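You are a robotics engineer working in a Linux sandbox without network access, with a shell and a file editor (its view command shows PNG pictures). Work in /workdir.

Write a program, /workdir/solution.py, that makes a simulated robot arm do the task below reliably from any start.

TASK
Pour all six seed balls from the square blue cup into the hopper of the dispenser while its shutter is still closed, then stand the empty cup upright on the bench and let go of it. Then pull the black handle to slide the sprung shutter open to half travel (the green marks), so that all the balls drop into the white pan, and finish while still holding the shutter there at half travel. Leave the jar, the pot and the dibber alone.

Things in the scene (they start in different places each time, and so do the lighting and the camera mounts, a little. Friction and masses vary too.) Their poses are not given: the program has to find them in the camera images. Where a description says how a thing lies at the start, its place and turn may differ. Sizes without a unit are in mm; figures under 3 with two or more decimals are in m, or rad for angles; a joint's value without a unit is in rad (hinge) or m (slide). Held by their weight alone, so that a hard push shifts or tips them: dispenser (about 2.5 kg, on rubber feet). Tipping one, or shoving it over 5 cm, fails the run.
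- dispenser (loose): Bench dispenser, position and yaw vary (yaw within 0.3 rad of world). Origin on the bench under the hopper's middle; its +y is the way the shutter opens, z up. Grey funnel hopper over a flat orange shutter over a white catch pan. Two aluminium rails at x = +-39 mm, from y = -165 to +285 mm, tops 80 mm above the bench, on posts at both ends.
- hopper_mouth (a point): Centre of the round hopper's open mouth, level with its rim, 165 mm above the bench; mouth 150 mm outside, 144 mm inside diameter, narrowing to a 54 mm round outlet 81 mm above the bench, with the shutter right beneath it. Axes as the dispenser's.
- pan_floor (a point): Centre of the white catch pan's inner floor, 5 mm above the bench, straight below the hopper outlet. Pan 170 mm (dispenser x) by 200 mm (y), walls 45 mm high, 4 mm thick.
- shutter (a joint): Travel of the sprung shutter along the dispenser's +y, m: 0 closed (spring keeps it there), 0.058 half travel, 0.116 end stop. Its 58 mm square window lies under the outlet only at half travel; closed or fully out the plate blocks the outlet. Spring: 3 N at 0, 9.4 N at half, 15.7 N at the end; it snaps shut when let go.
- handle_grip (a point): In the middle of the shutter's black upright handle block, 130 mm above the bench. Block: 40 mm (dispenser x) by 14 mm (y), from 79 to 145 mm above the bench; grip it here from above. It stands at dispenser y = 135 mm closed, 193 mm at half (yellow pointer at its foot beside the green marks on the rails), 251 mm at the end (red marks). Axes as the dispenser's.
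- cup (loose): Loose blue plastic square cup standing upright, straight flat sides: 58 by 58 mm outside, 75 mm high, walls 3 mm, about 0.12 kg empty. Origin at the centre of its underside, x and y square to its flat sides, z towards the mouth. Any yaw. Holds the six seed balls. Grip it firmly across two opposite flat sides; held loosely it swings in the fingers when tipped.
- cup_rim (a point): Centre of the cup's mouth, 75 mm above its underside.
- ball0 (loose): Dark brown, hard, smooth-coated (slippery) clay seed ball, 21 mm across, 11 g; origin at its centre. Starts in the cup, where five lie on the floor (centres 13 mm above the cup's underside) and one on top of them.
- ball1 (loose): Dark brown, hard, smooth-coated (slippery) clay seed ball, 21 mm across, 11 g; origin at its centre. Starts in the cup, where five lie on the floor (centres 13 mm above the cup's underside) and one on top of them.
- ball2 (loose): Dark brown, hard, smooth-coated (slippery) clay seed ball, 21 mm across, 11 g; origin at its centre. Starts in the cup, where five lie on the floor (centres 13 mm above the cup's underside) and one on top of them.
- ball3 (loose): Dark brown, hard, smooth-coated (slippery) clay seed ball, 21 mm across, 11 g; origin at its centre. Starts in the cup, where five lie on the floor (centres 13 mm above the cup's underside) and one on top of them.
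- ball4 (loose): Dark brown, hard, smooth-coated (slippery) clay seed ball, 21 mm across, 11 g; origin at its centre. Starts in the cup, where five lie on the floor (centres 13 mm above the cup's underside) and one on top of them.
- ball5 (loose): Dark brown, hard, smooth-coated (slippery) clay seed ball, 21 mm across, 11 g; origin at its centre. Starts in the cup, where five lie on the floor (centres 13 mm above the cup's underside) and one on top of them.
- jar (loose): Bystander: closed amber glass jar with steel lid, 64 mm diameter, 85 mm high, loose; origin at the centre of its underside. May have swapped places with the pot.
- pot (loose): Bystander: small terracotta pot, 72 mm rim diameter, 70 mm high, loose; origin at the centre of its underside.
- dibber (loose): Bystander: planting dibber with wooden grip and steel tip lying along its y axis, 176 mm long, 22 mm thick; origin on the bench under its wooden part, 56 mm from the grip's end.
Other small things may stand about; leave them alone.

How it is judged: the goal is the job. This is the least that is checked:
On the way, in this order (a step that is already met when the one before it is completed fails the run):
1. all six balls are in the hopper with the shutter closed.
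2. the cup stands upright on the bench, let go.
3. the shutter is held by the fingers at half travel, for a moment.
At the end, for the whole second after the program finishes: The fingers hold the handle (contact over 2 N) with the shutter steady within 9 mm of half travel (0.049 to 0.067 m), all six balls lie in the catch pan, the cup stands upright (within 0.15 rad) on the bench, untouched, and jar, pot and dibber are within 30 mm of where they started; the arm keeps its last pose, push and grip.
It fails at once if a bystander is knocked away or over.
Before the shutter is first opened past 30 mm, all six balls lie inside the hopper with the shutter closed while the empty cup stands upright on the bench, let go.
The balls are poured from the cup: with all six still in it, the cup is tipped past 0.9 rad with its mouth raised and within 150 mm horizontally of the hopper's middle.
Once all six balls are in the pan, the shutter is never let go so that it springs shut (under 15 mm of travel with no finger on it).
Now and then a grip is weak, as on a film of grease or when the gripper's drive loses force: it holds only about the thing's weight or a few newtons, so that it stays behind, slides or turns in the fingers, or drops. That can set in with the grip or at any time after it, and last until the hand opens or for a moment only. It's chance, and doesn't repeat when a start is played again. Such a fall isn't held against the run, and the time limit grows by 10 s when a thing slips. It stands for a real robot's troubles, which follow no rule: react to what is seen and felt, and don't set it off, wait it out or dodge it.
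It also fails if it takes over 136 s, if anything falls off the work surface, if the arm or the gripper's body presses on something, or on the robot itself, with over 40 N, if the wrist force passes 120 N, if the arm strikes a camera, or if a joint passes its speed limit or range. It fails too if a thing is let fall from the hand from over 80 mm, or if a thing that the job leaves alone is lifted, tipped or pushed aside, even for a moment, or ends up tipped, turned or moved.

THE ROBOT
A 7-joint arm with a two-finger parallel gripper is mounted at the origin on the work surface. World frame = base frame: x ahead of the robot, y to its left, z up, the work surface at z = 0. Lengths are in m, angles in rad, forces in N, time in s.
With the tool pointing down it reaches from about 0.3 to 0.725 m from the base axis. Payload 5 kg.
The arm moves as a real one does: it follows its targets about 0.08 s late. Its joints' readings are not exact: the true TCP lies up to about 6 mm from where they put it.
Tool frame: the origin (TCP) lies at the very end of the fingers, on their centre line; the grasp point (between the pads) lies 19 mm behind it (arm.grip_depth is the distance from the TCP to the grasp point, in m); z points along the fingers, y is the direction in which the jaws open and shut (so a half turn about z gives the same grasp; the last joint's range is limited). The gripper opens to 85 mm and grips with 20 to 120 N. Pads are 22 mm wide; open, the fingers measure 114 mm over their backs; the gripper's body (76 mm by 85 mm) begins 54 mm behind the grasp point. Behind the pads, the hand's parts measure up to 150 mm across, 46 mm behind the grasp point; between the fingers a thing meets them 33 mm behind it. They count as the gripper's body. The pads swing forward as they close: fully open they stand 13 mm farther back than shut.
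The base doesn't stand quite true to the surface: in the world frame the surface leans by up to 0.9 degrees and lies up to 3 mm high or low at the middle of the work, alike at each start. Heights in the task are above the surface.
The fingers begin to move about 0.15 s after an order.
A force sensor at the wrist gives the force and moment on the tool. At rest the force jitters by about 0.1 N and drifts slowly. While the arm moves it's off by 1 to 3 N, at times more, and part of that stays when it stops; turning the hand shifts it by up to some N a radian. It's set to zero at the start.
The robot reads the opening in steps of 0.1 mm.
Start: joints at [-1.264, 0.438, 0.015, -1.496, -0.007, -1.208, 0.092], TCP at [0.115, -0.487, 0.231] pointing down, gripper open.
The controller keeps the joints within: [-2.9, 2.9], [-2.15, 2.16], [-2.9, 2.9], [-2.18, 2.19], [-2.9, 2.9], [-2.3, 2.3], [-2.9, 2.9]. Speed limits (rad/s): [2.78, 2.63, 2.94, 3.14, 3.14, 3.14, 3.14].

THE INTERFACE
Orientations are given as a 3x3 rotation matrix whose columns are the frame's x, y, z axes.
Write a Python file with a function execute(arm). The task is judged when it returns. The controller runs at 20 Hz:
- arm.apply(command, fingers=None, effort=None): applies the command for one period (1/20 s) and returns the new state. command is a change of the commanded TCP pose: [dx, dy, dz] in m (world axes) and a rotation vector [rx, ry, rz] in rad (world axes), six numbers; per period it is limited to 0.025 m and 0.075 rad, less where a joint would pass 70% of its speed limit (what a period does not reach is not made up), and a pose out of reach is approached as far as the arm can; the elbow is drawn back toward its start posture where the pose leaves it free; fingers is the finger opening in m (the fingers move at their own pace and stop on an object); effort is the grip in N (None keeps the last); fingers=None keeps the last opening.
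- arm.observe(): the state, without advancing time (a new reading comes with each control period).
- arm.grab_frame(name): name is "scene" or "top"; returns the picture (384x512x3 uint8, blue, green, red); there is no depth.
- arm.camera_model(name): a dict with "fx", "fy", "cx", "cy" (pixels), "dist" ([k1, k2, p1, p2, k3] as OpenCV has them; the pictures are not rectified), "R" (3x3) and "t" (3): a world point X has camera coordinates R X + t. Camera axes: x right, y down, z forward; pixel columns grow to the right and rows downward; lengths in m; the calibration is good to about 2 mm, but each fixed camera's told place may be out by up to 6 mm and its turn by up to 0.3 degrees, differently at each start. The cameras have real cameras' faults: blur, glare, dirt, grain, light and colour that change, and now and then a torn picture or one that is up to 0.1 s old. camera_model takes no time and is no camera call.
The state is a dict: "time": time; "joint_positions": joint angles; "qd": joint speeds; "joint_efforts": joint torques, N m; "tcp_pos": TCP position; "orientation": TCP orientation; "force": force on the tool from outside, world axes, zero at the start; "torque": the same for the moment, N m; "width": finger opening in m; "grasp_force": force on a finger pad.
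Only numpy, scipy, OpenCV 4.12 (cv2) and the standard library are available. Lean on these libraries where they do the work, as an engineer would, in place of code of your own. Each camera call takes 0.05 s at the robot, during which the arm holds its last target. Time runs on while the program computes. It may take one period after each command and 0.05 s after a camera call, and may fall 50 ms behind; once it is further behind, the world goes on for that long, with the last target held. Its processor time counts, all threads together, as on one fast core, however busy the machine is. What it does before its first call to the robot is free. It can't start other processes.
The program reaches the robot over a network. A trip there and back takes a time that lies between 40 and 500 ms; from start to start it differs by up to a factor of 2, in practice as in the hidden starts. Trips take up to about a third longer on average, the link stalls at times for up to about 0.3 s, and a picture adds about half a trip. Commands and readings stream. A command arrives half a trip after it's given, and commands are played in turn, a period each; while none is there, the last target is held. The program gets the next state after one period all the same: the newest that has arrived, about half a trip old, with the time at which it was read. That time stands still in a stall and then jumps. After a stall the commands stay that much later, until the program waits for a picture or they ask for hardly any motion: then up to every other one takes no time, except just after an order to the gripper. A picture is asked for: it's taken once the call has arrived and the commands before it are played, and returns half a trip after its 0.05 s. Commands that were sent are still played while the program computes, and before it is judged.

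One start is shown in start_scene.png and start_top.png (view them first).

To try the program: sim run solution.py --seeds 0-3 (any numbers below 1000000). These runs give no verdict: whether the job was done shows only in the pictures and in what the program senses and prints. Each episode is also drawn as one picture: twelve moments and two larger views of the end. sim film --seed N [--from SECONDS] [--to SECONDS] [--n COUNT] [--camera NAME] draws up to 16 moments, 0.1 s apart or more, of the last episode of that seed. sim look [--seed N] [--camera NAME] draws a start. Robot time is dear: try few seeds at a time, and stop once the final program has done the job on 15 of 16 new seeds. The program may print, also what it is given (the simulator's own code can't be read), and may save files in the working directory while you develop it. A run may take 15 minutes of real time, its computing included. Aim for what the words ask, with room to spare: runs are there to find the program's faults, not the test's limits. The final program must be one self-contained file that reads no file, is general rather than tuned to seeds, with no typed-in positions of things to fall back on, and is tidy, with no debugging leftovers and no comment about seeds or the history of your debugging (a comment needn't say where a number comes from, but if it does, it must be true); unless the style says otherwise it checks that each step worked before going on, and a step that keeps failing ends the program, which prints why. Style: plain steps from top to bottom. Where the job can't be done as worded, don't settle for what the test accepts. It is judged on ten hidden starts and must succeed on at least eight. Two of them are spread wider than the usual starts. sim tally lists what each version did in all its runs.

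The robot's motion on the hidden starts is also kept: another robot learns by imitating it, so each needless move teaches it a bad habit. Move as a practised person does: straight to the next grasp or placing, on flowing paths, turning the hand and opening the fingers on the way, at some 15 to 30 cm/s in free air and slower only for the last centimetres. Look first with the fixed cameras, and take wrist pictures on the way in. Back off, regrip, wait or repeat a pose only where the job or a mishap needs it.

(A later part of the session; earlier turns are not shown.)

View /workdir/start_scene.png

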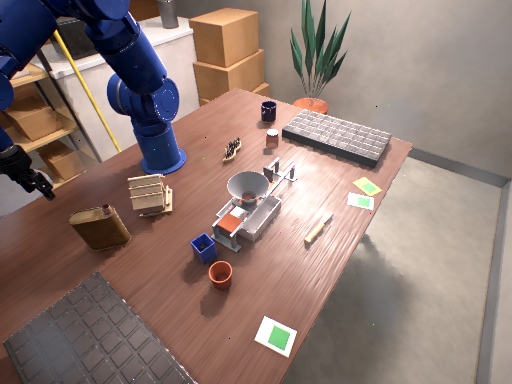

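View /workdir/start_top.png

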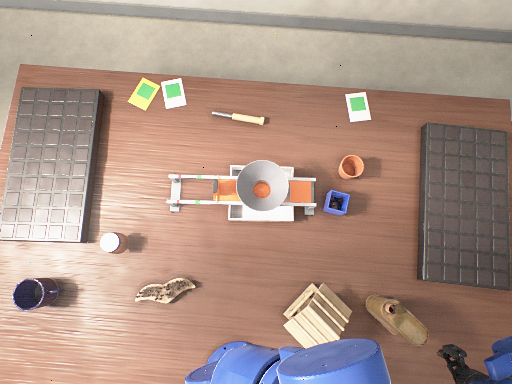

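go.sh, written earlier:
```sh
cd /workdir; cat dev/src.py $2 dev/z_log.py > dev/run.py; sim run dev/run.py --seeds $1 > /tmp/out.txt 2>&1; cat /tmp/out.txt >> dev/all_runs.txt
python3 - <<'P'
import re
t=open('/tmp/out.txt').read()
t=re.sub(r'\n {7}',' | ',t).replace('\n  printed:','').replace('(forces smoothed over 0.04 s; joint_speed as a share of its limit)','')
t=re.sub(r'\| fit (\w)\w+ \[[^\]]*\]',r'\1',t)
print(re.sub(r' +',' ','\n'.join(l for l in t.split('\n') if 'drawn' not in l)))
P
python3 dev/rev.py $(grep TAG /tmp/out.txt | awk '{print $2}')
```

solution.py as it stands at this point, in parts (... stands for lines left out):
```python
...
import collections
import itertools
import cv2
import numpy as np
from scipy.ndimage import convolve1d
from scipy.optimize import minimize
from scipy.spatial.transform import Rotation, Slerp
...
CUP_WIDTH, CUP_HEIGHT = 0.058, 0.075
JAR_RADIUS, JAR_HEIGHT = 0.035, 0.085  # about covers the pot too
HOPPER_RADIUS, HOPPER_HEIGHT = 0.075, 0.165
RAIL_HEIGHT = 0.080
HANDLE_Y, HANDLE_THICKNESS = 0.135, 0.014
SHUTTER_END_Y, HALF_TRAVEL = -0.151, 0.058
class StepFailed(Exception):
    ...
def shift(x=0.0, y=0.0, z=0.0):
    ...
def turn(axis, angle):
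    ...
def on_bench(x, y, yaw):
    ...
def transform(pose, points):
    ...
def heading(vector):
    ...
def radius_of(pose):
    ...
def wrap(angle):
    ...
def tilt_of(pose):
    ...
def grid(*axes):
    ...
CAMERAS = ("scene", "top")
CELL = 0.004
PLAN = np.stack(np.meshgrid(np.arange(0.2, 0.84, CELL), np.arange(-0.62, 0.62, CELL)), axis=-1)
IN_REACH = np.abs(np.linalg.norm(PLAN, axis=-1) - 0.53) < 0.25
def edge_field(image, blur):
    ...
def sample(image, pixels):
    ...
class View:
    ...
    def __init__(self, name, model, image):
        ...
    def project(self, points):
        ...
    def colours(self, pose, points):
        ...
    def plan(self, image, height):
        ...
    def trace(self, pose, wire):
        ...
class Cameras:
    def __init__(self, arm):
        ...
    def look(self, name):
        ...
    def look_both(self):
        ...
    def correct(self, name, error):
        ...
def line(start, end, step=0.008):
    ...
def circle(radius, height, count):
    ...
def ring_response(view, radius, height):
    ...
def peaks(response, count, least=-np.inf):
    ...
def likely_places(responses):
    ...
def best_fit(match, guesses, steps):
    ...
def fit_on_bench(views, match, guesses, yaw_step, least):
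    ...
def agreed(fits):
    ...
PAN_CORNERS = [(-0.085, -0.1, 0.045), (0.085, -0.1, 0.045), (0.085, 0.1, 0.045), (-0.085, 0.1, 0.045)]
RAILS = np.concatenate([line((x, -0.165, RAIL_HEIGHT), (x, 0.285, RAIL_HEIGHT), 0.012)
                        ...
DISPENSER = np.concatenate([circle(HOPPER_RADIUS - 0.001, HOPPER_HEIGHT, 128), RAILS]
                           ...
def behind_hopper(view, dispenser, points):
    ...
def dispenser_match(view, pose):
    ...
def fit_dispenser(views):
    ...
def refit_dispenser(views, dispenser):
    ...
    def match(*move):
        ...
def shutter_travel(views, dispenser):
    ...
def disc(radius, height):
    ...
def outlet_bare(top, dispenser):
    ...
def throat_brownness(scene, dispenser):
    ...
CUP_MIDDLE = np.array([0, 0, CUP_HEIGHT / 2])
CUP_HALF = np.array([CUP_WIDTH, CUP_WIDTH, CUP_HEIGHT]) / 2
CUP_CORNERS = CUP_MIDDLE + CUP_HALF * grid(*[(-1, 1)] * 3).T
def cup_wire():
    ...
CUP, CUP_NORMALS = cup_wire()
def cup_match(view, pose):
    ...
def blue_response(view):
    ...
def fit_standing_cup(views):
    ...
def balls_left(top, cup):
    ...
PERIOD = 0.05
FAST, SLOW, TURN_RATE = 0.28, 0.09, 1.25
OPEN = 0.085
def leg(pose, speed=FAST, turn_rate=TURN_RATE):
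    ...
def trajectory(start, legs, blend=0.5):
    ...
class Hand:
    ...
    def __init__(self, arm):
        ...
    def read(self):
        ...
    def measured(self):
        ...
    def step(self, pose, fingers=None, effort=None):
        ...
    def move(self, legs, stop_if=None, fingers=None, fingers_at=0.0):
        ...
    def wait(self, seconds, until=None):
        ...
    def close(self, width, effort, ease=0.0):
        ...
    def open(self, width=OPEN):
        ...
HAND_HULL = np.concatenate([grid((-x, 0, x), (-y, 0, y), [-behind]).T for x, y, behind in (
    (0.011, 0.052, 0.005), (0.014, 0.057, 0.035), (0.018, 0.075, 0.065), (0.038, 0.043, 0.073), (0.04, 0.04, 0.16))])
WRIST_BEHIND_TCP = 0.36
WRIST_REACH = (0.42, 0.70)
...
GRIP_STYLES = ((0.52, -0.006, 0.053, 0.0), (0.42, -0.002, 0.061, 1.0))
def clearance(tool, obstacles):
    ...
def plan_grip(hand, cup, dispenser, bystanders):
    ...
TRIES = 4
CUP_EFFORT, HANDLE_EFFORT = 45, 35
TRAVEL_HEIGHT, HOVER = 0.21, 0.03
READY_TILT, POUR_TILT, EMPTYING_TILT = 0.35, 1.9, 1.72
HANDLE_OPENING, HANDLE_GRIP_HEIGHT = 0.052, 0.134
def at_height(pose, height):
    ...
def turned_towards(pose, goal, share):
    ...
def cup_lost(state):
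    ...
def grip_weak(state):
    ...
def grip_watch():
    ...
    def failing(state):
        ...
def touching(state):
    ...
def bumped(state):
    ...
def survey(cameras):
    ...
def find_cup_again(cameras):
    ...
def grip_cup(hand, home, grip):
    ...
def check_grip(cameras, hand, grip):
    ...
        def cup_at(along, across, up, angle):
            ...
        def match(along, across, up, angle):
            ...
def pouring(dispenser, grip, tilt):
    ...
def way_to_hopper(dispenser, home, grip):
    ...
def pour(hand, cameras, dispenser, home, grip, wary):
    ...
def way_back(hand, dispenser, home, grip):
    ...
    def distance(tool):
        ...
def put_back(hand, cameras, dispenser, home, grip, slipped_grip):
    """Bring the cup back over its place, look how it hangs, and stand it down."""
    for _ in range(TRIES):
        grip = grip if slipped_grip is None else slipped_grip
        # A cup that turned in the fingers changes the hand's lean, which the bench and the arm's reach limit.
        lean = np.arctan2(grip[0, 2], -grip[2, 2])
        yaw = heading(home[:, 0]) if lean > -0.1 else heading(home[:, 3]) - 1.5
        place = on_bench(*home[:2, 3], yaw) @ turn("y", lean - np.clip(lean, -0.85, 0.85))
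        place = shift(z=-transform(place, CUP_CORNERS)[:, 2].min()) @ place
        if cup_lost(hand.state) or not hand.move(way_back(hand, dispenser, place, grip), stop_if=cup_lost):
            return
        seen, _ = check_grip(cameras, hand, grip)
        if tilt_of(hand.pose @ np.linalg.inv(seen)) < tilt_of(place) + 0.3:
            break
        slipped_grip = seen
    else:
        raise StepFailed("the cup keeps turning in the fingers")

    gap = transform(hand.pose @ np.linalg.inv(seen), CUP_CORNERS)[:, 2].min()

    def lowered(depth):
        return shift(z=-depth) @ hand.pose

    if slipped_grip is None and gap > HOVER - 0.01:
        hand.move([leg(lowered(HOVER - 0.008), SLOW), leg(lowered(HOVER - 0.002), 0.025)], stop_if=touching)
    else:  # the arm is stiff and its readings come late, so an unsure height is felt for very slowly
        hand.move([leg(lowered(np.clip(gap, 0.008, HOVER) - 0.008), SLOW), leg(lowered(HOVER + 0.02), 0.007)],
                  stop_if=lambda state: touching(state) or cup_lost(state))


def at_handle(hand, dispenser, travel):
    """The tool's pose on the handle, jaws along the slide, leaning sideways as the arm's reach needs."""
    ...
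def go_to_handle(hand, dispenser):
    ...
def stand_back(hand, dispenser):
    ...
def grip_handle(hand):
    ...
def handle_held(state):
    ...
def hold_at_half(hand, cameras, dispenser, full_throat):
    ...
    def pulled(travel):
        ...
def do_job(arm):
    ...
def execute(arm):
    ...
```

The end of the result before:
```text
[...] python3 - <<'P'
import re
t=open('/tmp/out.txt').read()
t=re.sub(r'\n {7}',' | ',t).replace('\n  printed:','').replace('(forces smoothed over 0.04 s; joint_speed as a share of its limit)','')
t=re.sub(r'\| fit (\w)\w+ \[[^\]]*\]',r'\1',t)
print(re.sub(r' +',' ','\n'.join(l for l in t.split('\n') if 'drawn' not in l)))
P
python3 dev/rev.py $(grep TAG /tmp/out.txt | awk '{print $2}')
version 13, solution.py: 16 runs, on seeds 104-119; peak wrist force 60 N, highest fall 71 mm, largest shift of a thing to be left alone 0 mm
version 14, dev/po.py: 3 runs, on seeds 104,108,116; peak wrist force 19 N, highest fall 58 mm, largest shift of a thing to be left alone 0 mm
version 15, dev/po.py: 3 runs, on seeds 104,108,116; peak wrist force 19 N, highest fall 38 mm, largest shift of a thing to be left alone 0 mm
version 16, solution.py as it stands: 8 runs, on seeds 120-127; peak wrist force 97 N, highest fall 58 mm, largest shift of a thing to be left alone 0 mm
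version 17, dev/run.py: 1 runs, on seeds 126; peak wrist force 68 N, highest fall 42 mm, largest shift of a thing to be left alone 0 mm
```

```bash
cd /workdir && sed -n 350,502p dev/src.py
```

```bash
cd /workdir && cat dev/z_log.py; cat dev/show.py; ls data | wc -l
```

```text
def balls_left(top, cup):
    """Whether brown shows in the mouth of the standing cup, seen from above."""
    across = np.linspace(-0.027, 0.027, 19)
    colours = top.colours(cup, grid(across, across, [CUP_HEIGHT - 0.005]).T).reshape(19, 19, 3)
    blue = cv2.GaussianBlur(colours[..., 0] - colours[..., 2], (0, 0), 1)
    plastic = np.percentile(blue, 85)
    print('   cup brown', round(np.mean(blue[3:-3, 3:-3] < 0.15 * plastic), 2), 'blue', round(plastic), 'min', round(blue[3:-3, 3:-3].min()))  #DBG
    return plastic > 25 and np.mean(blue[3:-3, 3:-3] < 0.15 * plastic) > 0.08


# ---------------------------------------------------------------- moving the arm

PERIOD = 0.05
FAST, SLOW, TURN_RATE = 0.28, 0.09, 1.25
OPEN = 0.085


def leg(pose, speed=FAST, turn_rate=TURN_RATE):
    return pose, speed, turn_rate


def trajectory(start, legs, blend=0.5):
    """A pose per period along the legs, with corners and ends rounded over `blend` seconds."""
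    goals, speeds, turn_rates = zip(*legs)
    poses = np.array([start, *goals])
    rotations = Rotation.from_matrix(poses[:, :3, :3])
    distances = np.linalg.norm(np.diff(poses[:, :3, 3], axis=0), axis=1)
    angles = (rotations[:-1].inv() * rotations[1:]).magnitude()
    knots = np.r_[0, np.cumsum(np.maximum(distances / speeds, angles / turn_rates) + 1e-6)]
    times = np.clip(np.arange(-blend / 2, knots[-1] + blend / 2 + PERIOD, PERIOD), 0, knots[-1])
    path = shift(*[np.interp(times, knots, poses[:, k, 3]) for k in range(3)])
    path[:, :3, :3] = Slerp(knots, rotations)(times).as_matrix()
    window = np.hanning(2 * round(blend / PERIOD / 2) + 3)[1:-1]
    path = convolve1d(path, window / window.sum(), axis=0, mode="nearest")
    path[:, :3, :3] = Rotation.from_matrix(path[:, :3, :3]).as_matrix()
    return path


class Hand:
    """Streams poses to the arm; `pose` is the one last ordered, `state` the newest reading."""

    def __init__(self, arm):
        self.arm, self.grip_depth = arm, arm.grip_depth
        self.pose = self.measured()

    def read(self):
        self.state = self.arm.observe()
        return self.state

    def measured(self):
        pose = shift(*self.read()["tcp_pos"])
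        pose[:3, :3] = self.state["orientation"]
        return pose

    def step(self, pose, fingers=None, effort=None):
        rotation = Rotation.from_matrix(pose[:3, :3] @ self.pose[:3, :3].T).as_rotvec()
        self.state = self.arm.apply(np.r_[pose[:3, 3] - self.pose[:3, 3], rotation], fingers, effort)
        self.pose = pose

    def move(self, legs, stop_if=None, fingers=None, fingers_at=0.0):
        """Follow the legs, setting the fingers at that share of the way. False if stop_if(state) cut it short."""
        path = trajectory(self.pose, legs)
        for k, pose in enumerate(path):
            self.step(pose, fingers if k == int(fingers_at * len(path)) else None)
            if stop_if and stop_if(self.state):
                return False
        return True

    def wait(self, seconds, until=None):
        """Hold still for so long, or until until(state). True if that came."""
        for _ in range(round(seconds / PERIOD)):
            self.step(self.pose)
            if until and until(self.state):
                return True
        return False

    def close(self, width, effort, ease=0.0):
        """Close the fingers, rising by `ease` as the pads swing forward. True if they grip that width firmly."""
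        self.step(self.pose, 0.0, effort)
        for _ in range(8):
            self.step(shift(z=ease / 8) @ self.pose)
        return self.wait(1.5, lambda s: s["grasp_force"] > 0.6 * effort and abs(s["width"] - width) < 0.004)

    def open(self, width=OPEN):
        self.step(self.pose, width)
        if not self.wait(2.5, lambda s: s["width"] > width - 0.02):
            raise StepFailed("the fingers do not open")


# ---------------------------------------------------------------- choosing how to hold the cup

# Outermost points of the open hand and of the wrist tube behind it, in the tool frame.
HAND_HULL = np.concatenate([grid((-x, 0, x), (-y, 0, y), [-behind]).T for x, y, behind in (
    (0.011, 0.052, 0.005), (0.014, 0.057, 0.035), (0.018, 0.075, 0.065), (0.038, 0.043, 0.073), (0.04, 0.04, 0.16))])
WRIST_BEHIND_TCP = 0.36
WRIST_REACH = (0.42, 0.70)
# A deep grip, and a high one for a cup that stands close to something:
# the hand's lean from upright, the grasp point's x and z in the cup, and a cost.
GRIP_STYLES = ((0.52, -0.006, 0.053, 0.0), (0.42, -0.002, 0.061, 1.0))


def clearance(tool, obstacles):
    """The least gap from the open hand to upright cylinders, given as rows of x, y, radius, height."""
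    points = transform(tool, HAND_HULL)[:, None]
    beside = np.linalg.norm(points[..., :2] - obstacles[:, :2], axis=-1) - obstacles[:, 2]
    return np.maximum(beside, points[..., 2] - obstacles[:, 3]).min()


def plan_grip(hand, cup, dispenser, bystanders):
    """The cup's pose with +x towards the side it will pour over, and the tool's pose in that frame.

    The jaws close along the cup's y and the hand leans back from the pouring side, so that the
    balls pass under it. Leaning across the arm's reach, on the dispenser's side, suits the arm best.
    """
    obstacles = np.array([(*point[:2], 0.006, RAIL_HEIGHT) for point in transform(dispenser, RAILS[:, 0])]
                         + [(*dispenser[:2, 3], HOPPER_RADIUS, HOPPER_HEIGHT)]
                         + [(*place, JAR_RADIUS, JAR_HEIGHT) for place in bystanders])
    options = []
    for quarter, (lean, x, z, cost) in itertools.product(range(4), GRIP_STYLES):
        home = cup @ turn("z", quarter * np.pi / 2)
        grip = shift(x, 0, z) @ turn("y", np.pi - lean) @ shift(z=hand.grip_depth)
        # Of the two half turns, take the one from which the last joint can turn on to the handle.
        if np.cos(heading((home @ grip)[:, 1]) - heading(-dispenser[:, 1]) + 1.0) < 0:
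            grip = grip @ turn("z", np.pi)
        wrist = radius_of(home @ grip @ shift(z=-WRIST_BEHIND_TCP))
        cost += abs(wrap(heading(-home[:, 0]) - heading(home[:, 3]) - 1.8))
        cost += 150 * abs(wrist - np.clip(wrist, *WRIST_REACH))
        cost += 200 * max(0.0, 0.014 - clearance(home @ grip, obstacles))
        options.append((cost, home, grip))
    _, home, grip = min(options, key=lambda option: option[0])
    print('   grip: lean rel', round(np.degrees(wrap(heading(-home[:, 0]) - heading(home[:, 3])))), 'clear', round(clearance(home @ grip, obstacles), 3), 'cost', round(_, 2), 'z', round(grip[2, 3], 3))  #DBG
    return home, grip


# ---------------------------------------------------------------- the steps

TRIES = 4
CUP_EFFORT, HANDLE_EFFORT = 45, 35
TRAVEL_HEIGHT, HOVER = 0.21, 0.03
READY_TILT, POUR_TILT, EMPTYING_TILT = 0.35, 1.9, 1.72
HANDLE_OPENING, HANDLE_GRIP_HEIGHT = 0.052, 0.134


def at_height(pose, height):
    return shift(z=height - pose[2, 3]) @ pose


def turned_towards(pose, goal, share):
    """The pose with its orientation turned that share of the way to the goal's."""
    turned = pose.copy()
    turned[:3, :3] = Slerp((0, 1), Rotation.from_matrix([pose[:3, :3], goal[:3, :3]]))(share).as_matrix()
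    return turned
```

```text

_execute = execute
class _Rec:
    def __init__(s, arm):
        s.a = arm; s.grip_depth = arm.grip_depth; s.log = []; s.frames = []; s.cams = {}
    def apply(s, c, fingers=None, effort=None):
        st = s.a.apply(c, fingers, effort); s.log.append((np.array(c), fingers, effort, st)); return st
    def observe(s): return s.a.observe()
    def camera_model(s, n):
        s.cams[n] = s.a.camera_model(n); return s.cams[n]
    def grab_frame(s, n):
        f = s.a.grab_frame(n); s.frames.append((n, len(s.log), s.a.observe(), f)); return f
def execute(arm):
    import pickle
    r = _Rec(arm)
    try: _execute(r)
    finally:
        tag = '%08d' % (abs(r.cams['top']['t'][0]) * 1e9 % 1e8)
        pickle.dump(dict(log=r.log, frames=r.frames, cams=r.cams), open(f'/workdir/data/r_{tag}.pkl', 'wb'))
        print('TAG', tag)
import pickle,sys,numpy as np
np.set_printoptions(linewidth=220,suppress=True,precision=3)
d=pickle.load(open(f'/workdir/data/r_{sys.argv[1]}.pkl','rb'))
a,b,k=(int(x) for x in sys.argv[2:5])
p=None
for i,(c,f,e,s) in enumerate(d['log']):
    p=s['tcp_pos']+c[:3] if p is None else p+c[:3]
    if a<=i<b and (i%k==0 or f is not None): print(i,'%.2f'%s['time'],p*1000,s['tcp_pos']*1000,np.round(s['force'],1),np.round(s['torque'],2),'%.1f %.1f'%(s['width']*1000,s['grasp_force']),np.round(s['joint_positions'],2),f or '')
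print([(n,i,round(s['time'],2)) for n,i,s,_ in d['frames']])
37
```

```bash
cd /workdir && cp dev/src.py dev/src_v16.py && python3 - <<'P'
s=open('dev/src.py').read()
old='''    if slipped_grip is None and gap > HOVER - 0.01:
        hand.move([leg(lowered(HOVER - 0.008), SLOW), leg(lowered(HOVER - 0.002), 0.025)], stop_if=touching)
    else:  # the arm is stiff and its readings come late, so an unsure height is felt for very slowly
'''
new='''    # The arm is stiff and its readings come late: a light grip lets the cup give if it lands early.
    hand.step(hand.pose, effort=LIGHT_EFFORT)
    if slipped_grip is None and gap > HOVER - 0.01:
        hand.move([leg(lowered(HOVER - 0.008), SLOW), leg(lowered(HOVER - 0.003), 0.025)],
                  stop_if=touching, fingers=OPEN, fingers_at=0.85)
    else:  # an unsure height is felt for very slowly
'''
assert old in s
s=s.replace(old,new).replace("CUP_EFFORT, HANDLE_EFFORT = 45, 35","CUP_EFFORT, LIGHT_EFFORT, HANDLE_EFFORT = 45, 20, 35")
open('dev/src.py','w').write(s)
P
cat > dev/f_deep.py <<'P'

_put = put_back
def put_back(hand, *a):
    mv = hand.move
    def move(legs, stop_if=None, **k):
        if stop_if is touching:
            legs = [(shift(z=-0.006) @ p, s, t) for p, s, t in legs]
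        return mv(legs, stop_if, **k)
    hand.move = move
    _put(hand, *a)
    hand.move = mv
P
bash dev/go.sh 126 dev/f_deep.py; python3 dev/show.py 01298167 284 322 1
```

```text
seed 126: ran (27.97 s, 0.4 s of it while the program computed)
 peaks : {'wrist_N': 108.06, 'joint_speed': 0.37} s 0.43 t 0.5 s 0.69 t 0.71 | outlet orange 0.9 | cup brown 0.43 blue 70 min -20
 Hopper at [0.507 0.149], cup at [ 0.325 -0.31 ]. | grip: lean rel 48 clear 0.247 cost 0.97 z 0.037 | near scene [-0.007 -0. -0.001 0.156] 0.49 | near scene [-0.006 0.003 -0.001 -0.119] 0.37 | wide scene [-0.004 0.003 0. -0.114] 0.37 | near scene [-0.001 -0.003 0.001 -0.112] 0.35 | wide scene [-0.003 -0.002 0.003 -0.11 ] 0.35 | gap 0.029 s 0.7 t 0.69 | cup brown 0.0 blue 110 min 57 | outlet orange 0.0 | throat 0.15 | refit [-0.0004 -0.0002 0.0032] 0.85 | shutter scene 0.056 0.4 | shutter top 0.0585 0.31 | kin 0.0504 [-13. -13.3 42.5] | throat 0.02
 Done: holding the shutter at 58 mm, wrist force [-13. -13. 43.] N.
 TAG 01298167
1 run

01298167 ['#71 t4.5 [ 9.  9. 39.] w58', '#309 t18.1 [ -2.  22. 116.] w57', '#424 t24.9 [-20. -12.  48.] w13'] [('s', 8.6, 1), ('s', 11.6, 1), ('s', 16.7, 0), ('s', 22.7, 0), ('t', 23.2, 0), ('s', 26.1, 46), ('t', 26.5, 46)]
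284 16.93 [ 321.397 -310.112   66.725] [ 321.083 -310.209   66.704] [ 0.1  0.4 -1. ] [ 0.03 -0.48 -0.  ] 57.5 57.9 [-0.37  0.93 -0.16 -1.4  -0.15 -1.27 -0.5 ] 
285 16.97 [ 321.397 -310.112   66.487] [ 321.101 -310.239   66.701] [ 0.1  0.4 -0.8] [ 0.03 -0.48  0.01] 57.5 57.9 [-0.37  0.93 -0.16 -1.4  -0.15 -1.27 -0.5 ] 
286 17.02 [ 321.397 -310.112   65.875] [ 321.11  -310.239   66.689] [ 0.1  0.3 -0.9] [ 0.03 -0.48  0.01] 57.5 57.9 [-0.37  0.93 -0.16 -1.4  -0.15 -1.27 -0.5 ] 
287 17.07 [ 321.397 -310.112   64.699] [ 321.126 -310.273   66.689] [ 0.1  0.6 -1.1] [ 0.05 -0.49 -0.  ] 57.5 57.9 [-0.37  0.93 -0.16 -1.4  -0.15 -1.27 -0.5 ] 
288 17.12 [ 321.397 -310.112   62.824] [ 321.014 -310.704   66.848] [ 0.   0.4 -1.2] [ 0.03 -0.48  0.01] 57.5 57.9 [-0.37  0.93 -0.16 -1.4  -0.15 -1.27 -0.5 ] 
289 17.16 [ 321.397 -310.112   60.199] [ 320.787 -310.954   66.856] [ 0.2  0.3 -0.9] [ 0.02 -0.48  0.01] 57.5 57.9 [-0.37  0.93 -0.16 -1.4  -0.15 -1.27 -0.5 ] 
290 17.23 [ 321.397 -310.112   56.903] [ 320.448 -310.699   66.549] [-0.1  0.2 -1.5] [ 0.04 -0.48  0.  ] 57.5 57.9 [-0.38  0.93 -0.16 -1.4  -0.15 -1.27 -0.49] 
291 17.27 [ 321.397 -310.112   53.157] [ 320.48  -310.429   66.409] [-0.   0.3 -1.2] [ 0.04 -0.48 -0.  ] 57.5 57.9 [-0.38  0.93 -0.16 -1.4  -0.15 -1.27 -0.49] 
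292 17.32 [ 321.397 -310.112   49.277] [ 320.721 -310.123   66.282] [ 0.3  0.5 -1.4] [ 0.04 -0.48  0.01] 57.5 57.9 [-0.38  0.92 -0.15 -1.4  -0.16 -1.27 -0.49] 
293 17.37 [ 321.397 -310.112   45.586] [ 321.248 -310.175   65.865] [ 0.5  0.4 -0.8] [ 0.04 -0.48  0.  ] 57.5 57.9 [-0.38  0.92 -0.15 -1.41 -0.16 -1.27 -0.49] 
294 17.43 [ 321.397 -310.112   42.339] [ 321.804 -310.289   64.953] [ 0.3  0.6 -1.2] [ 0.05 -0.48  0.  ] 57.5 57.9 [-0.38  0.92 -0.15 -1.41 -0.16 -1.26 -0.49] 
295 17.48 [ 321.397 -310.112   39.669] [ 322.2   -310.576   64.069] [ 0.1  0.3 -1. ] [ 0.05 -0.47  0.  ] 57.5 57.9 [-0.38  0.92 -0.15 -1.41 -0.16 -1.26 -0.48] 
296 17.53 [ 321.397 -310.112   37.605] [ 322.983 -311.196   62.693] [-0.1  0.1 -1.5] [ 0.04 -0.46  0.  ] 57.5 57.9 [-0.39  0.92 -0.14 -1.41 -0.16 -1.26 -0.48] 
297 17.57 [ 321.397 -310.112   36.114] [ 323.62  -311.612   61.217] [-0.2  0.5 -0.9] [ 0.03 -0.46  0.01] 57.5 57.9 [-0.39  0.92 -0.14 -1.41 -0.17 -1.25 -0.48] 
298 17.62 [ 321.397 -310.112   35.109] [ 324.051 -311.851   58.328] [ 0.5  0.2 -1.5] [ 0.03 -0.46  0.01] 57.5 57.9 [-0.39  0.93 -0.14 -1.41 -0.17 -1.24 -0.48] 
299 17.68 [ 321.397 -310.112   34.476] [ 323.916 -311.679   53.503] [-0.3 -0.7 -0.4] [ 0.03 -0.47  0.01] 57.5 57.9 [-0.39  0.93 -0.13 -1.42 -0.17 -1.24 -0.47] 
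300 17.73 [ 321.397 -310.112   34.098] [ 323.283 -311.249   48.738] [ 1.3 -0.6 -0.6] [ 0.03 -0.48  0.01] 57.5 57.9 [-0.39  0.94 -0.13 -1.42 -0.17 -1.23 -0.47] 
301 17.76 [ 321.397 -310.112   33.893] [ 322.856 -310.993   46.37 ] [ 0.5 -0.1 -2. ] [ 0.03 -0.5   0.  ] 57.5 57.9 [-0.39  0.94 -0.13 -1.42 -0.17 -1.23 -0.47] 0.085
302 17.82 [ 321.397 -310.112   33.804] [ 321.16  -310.621   41.809] [ 0.8 19.8 85.2] [ 2.55  5.19 -1.44] 57.5 66.3 [-0.4   0.95 -0.13 -1.42 -0.18 -1.22 -0.46] 
303 17.88 [ 321.397 -310.112   33.804] [ 319.794 -312.058   40.811] [ 3.3 11.8 82.2] [ 1.07  5.94 -1.19] 57.5 67.0 [-0.4   0.96 -0.12 -1.42 -0.18 -1.22 -0.46] 0.085
304 17.92 [ 321.397 -310.112   33.804] [ 319.273 -312.501   40.536] [ 2.8 18.3 97.3] [ 2.42  6.28 -1.47] 57.5 68.5 [-0.4   0.96 -0.12 -1.42 -0.18 -1.22 -0.46] 
305 17.98 [ 321.397 -310.112   33.804] [ 318.893 -312.522   40.284] [ 1.2 19.3 98.9] [ 2.42  6.75 -1.4 ] 57.5 68.8 [-0.4   0.96 -0.12 -1.42 -0.19 -1.22 -0.46] 
306 18.02 [ 321.397 -310.112   33.804] [ 318.551 -312.583   40.049] [ 0.  17.4 93.2] [ 2.2   6.5  -1.29] 57.5 68.5 [-0.4   0.96 -0.12 -1.42 -0.19 -1.22 -0.46] 
307 18.07 [ 321.397 -310.112   33.804] [ 318.27  -312.623   39.843] [ -0.5  17.8 103.3] [ 1.97  7.17 -1.36] 57.5 69.5 [-0.4   0.96 -0.12 -1.42 -0.19 -1.22 -0.45] 
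308 18.11 [ 321.397 -310.112   33.804] [ 318.117 -312.627   39.606] [-3.7 15.1 95.1] [ 2.07  7.51 -1.39] 57.5 68.6 [-0.4   0.96 -0.12 -1.42 -0.19 -1.22 -0.45] 
309 18.15 [ 321.397 -310.112   33.804] [ 317.919 -312.623   39.518] [ -1.6  21.8 116.5] [ 2.96  8.41 -1.85] 57.5 70.7 [-0.4   0.96 -0.12 -1.42 -0.19 -1.22 -0.45] 
310 18.23 [ 321.397 -310.112   33.804] [ 321.236 -312.682   35.669] [ 0.6  1.1 -1.6] [ 0.03 -0.4   0.01] 65.6 0.0 [-0.4   0.96 -0.11 -1.43 -0.19 -1.21 -0.45] 
311 18.27 [ 321.397 -310.112   33.804] [ 321.569 -311.364   34.514] [ 0.9  1.3 -0.8] [ 0.06 -0.34 -0.01] 72.5 0.0 [-0.41  0.96 -0.11 -1.43 -0.19 -1.21 -0.45] 
312 18.33 [ 321.397 -310.112   33.916] [ 321.805 -310.198   33.678] [ 0.7  0.5 -0.4] [ 0.05 -0.34 -0.01] 80.4 0.0 [-0.41  0.96 -0.1  -1.43 -0.19 -1.21 -0.45] 
313 18.38 [ 321.397 -310.112   34.444] [ 321.819 -309.977   33.327] [ 0.2  0.2 -0.4] [ 0.04 -0.34 -0.  ] 84.7 0.0 [-0.41  0.96 -0.1  -1.43 -0.19 -1.21 -0.45] 
314 18.43 [ 321.397 -310.112   35.806] [ 321.625 -310.318   33.256] [ 0.3 -0.2  0.1] [ 0.03 -0.33  0.  ] 85.0 0.0 [-0.41  0.96 -0.1  -1.43 -0.2  -1.21 -0.45] 
315 18.48 [ 321.397 -310.112   38.417] [ 321.36  -310.541   33.152] [-0.1 -0.1 -0.3] [ 0.02 -0.33  0.01] 85.0 0.0 [-0.41  0.96 -0.1  -1.43 -0.2  -1.21 -0.45] 
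316 18.52 [ 321.397 -310.112   42.584] [ 321.126 -310.613   33.022] [-0.3 -0.4 -0.2] [ 0.03 -0.33  0.01] 85.0 0.0 [-0.41  0.96 -0.1  -1.43 -0.2  -1.21 -0.44] 
317 18.56 [ 321.397 -310.112   48.462] [ 320.986 -310.629   32.889] [-0.2 -0.2 -0.2] [ 0.03 -0.33  0.  ] 85.0 0.0 [-0.41  0.96 -0.1  -1.43 -0.2  -1.21 -0.44] 
318 18.62 [ 321.397 -310.112   56.062] [ 320.836 -310.506   32.555] [-0.   0.1 -0.3] [ 0.02 -0.34  0.01] 85.0 0.0 [-0.41  0.96 -0.1  -1.43 -0.2  -1.21 -0.44] 
319 18.67 [ 321.397 -310.112   65.244] [ 320.782 -310.363   32.31 ] [ 0.1  0.1 -0.1] [ 0.03 -0.34  0.  ] 85.0 0.0 [-0.41  0.96 -0.09 -1.43 -0.2  -1.21 -0.44] 
320 18.73 [ 321.397 -310.112   75.761] [ 320.782 -310.195   32.017] [ 0.3 -0.  -0.2] [ 0.03 -0.34  0.  ] 85.0 0.0 [-0.41  0.96 -0.09 -1.43 -0.2  -1.21 -0.44] 
321 18.77 [ 321.431 -309.977   87.226] [ 321.108 -310.22    32.293] [ 0.   0.2 -0.1] [ 0.03 -0.34  0.01] 85.0 0.0 [-0.41  0.96 -0.09 -1.43 -0.2  -1.21 -0.44] 
[('scene', 0, 0.28), ('top', 0, 0.7), ('scene', 142, 8.62), ('scene', 191, 11.62), ('scene', 282, 16.73), ('scene', 392, 22.74), ('top', 392, 23.17), ('scene', 438, 26.05), ('top', 438, 26.48)]
```

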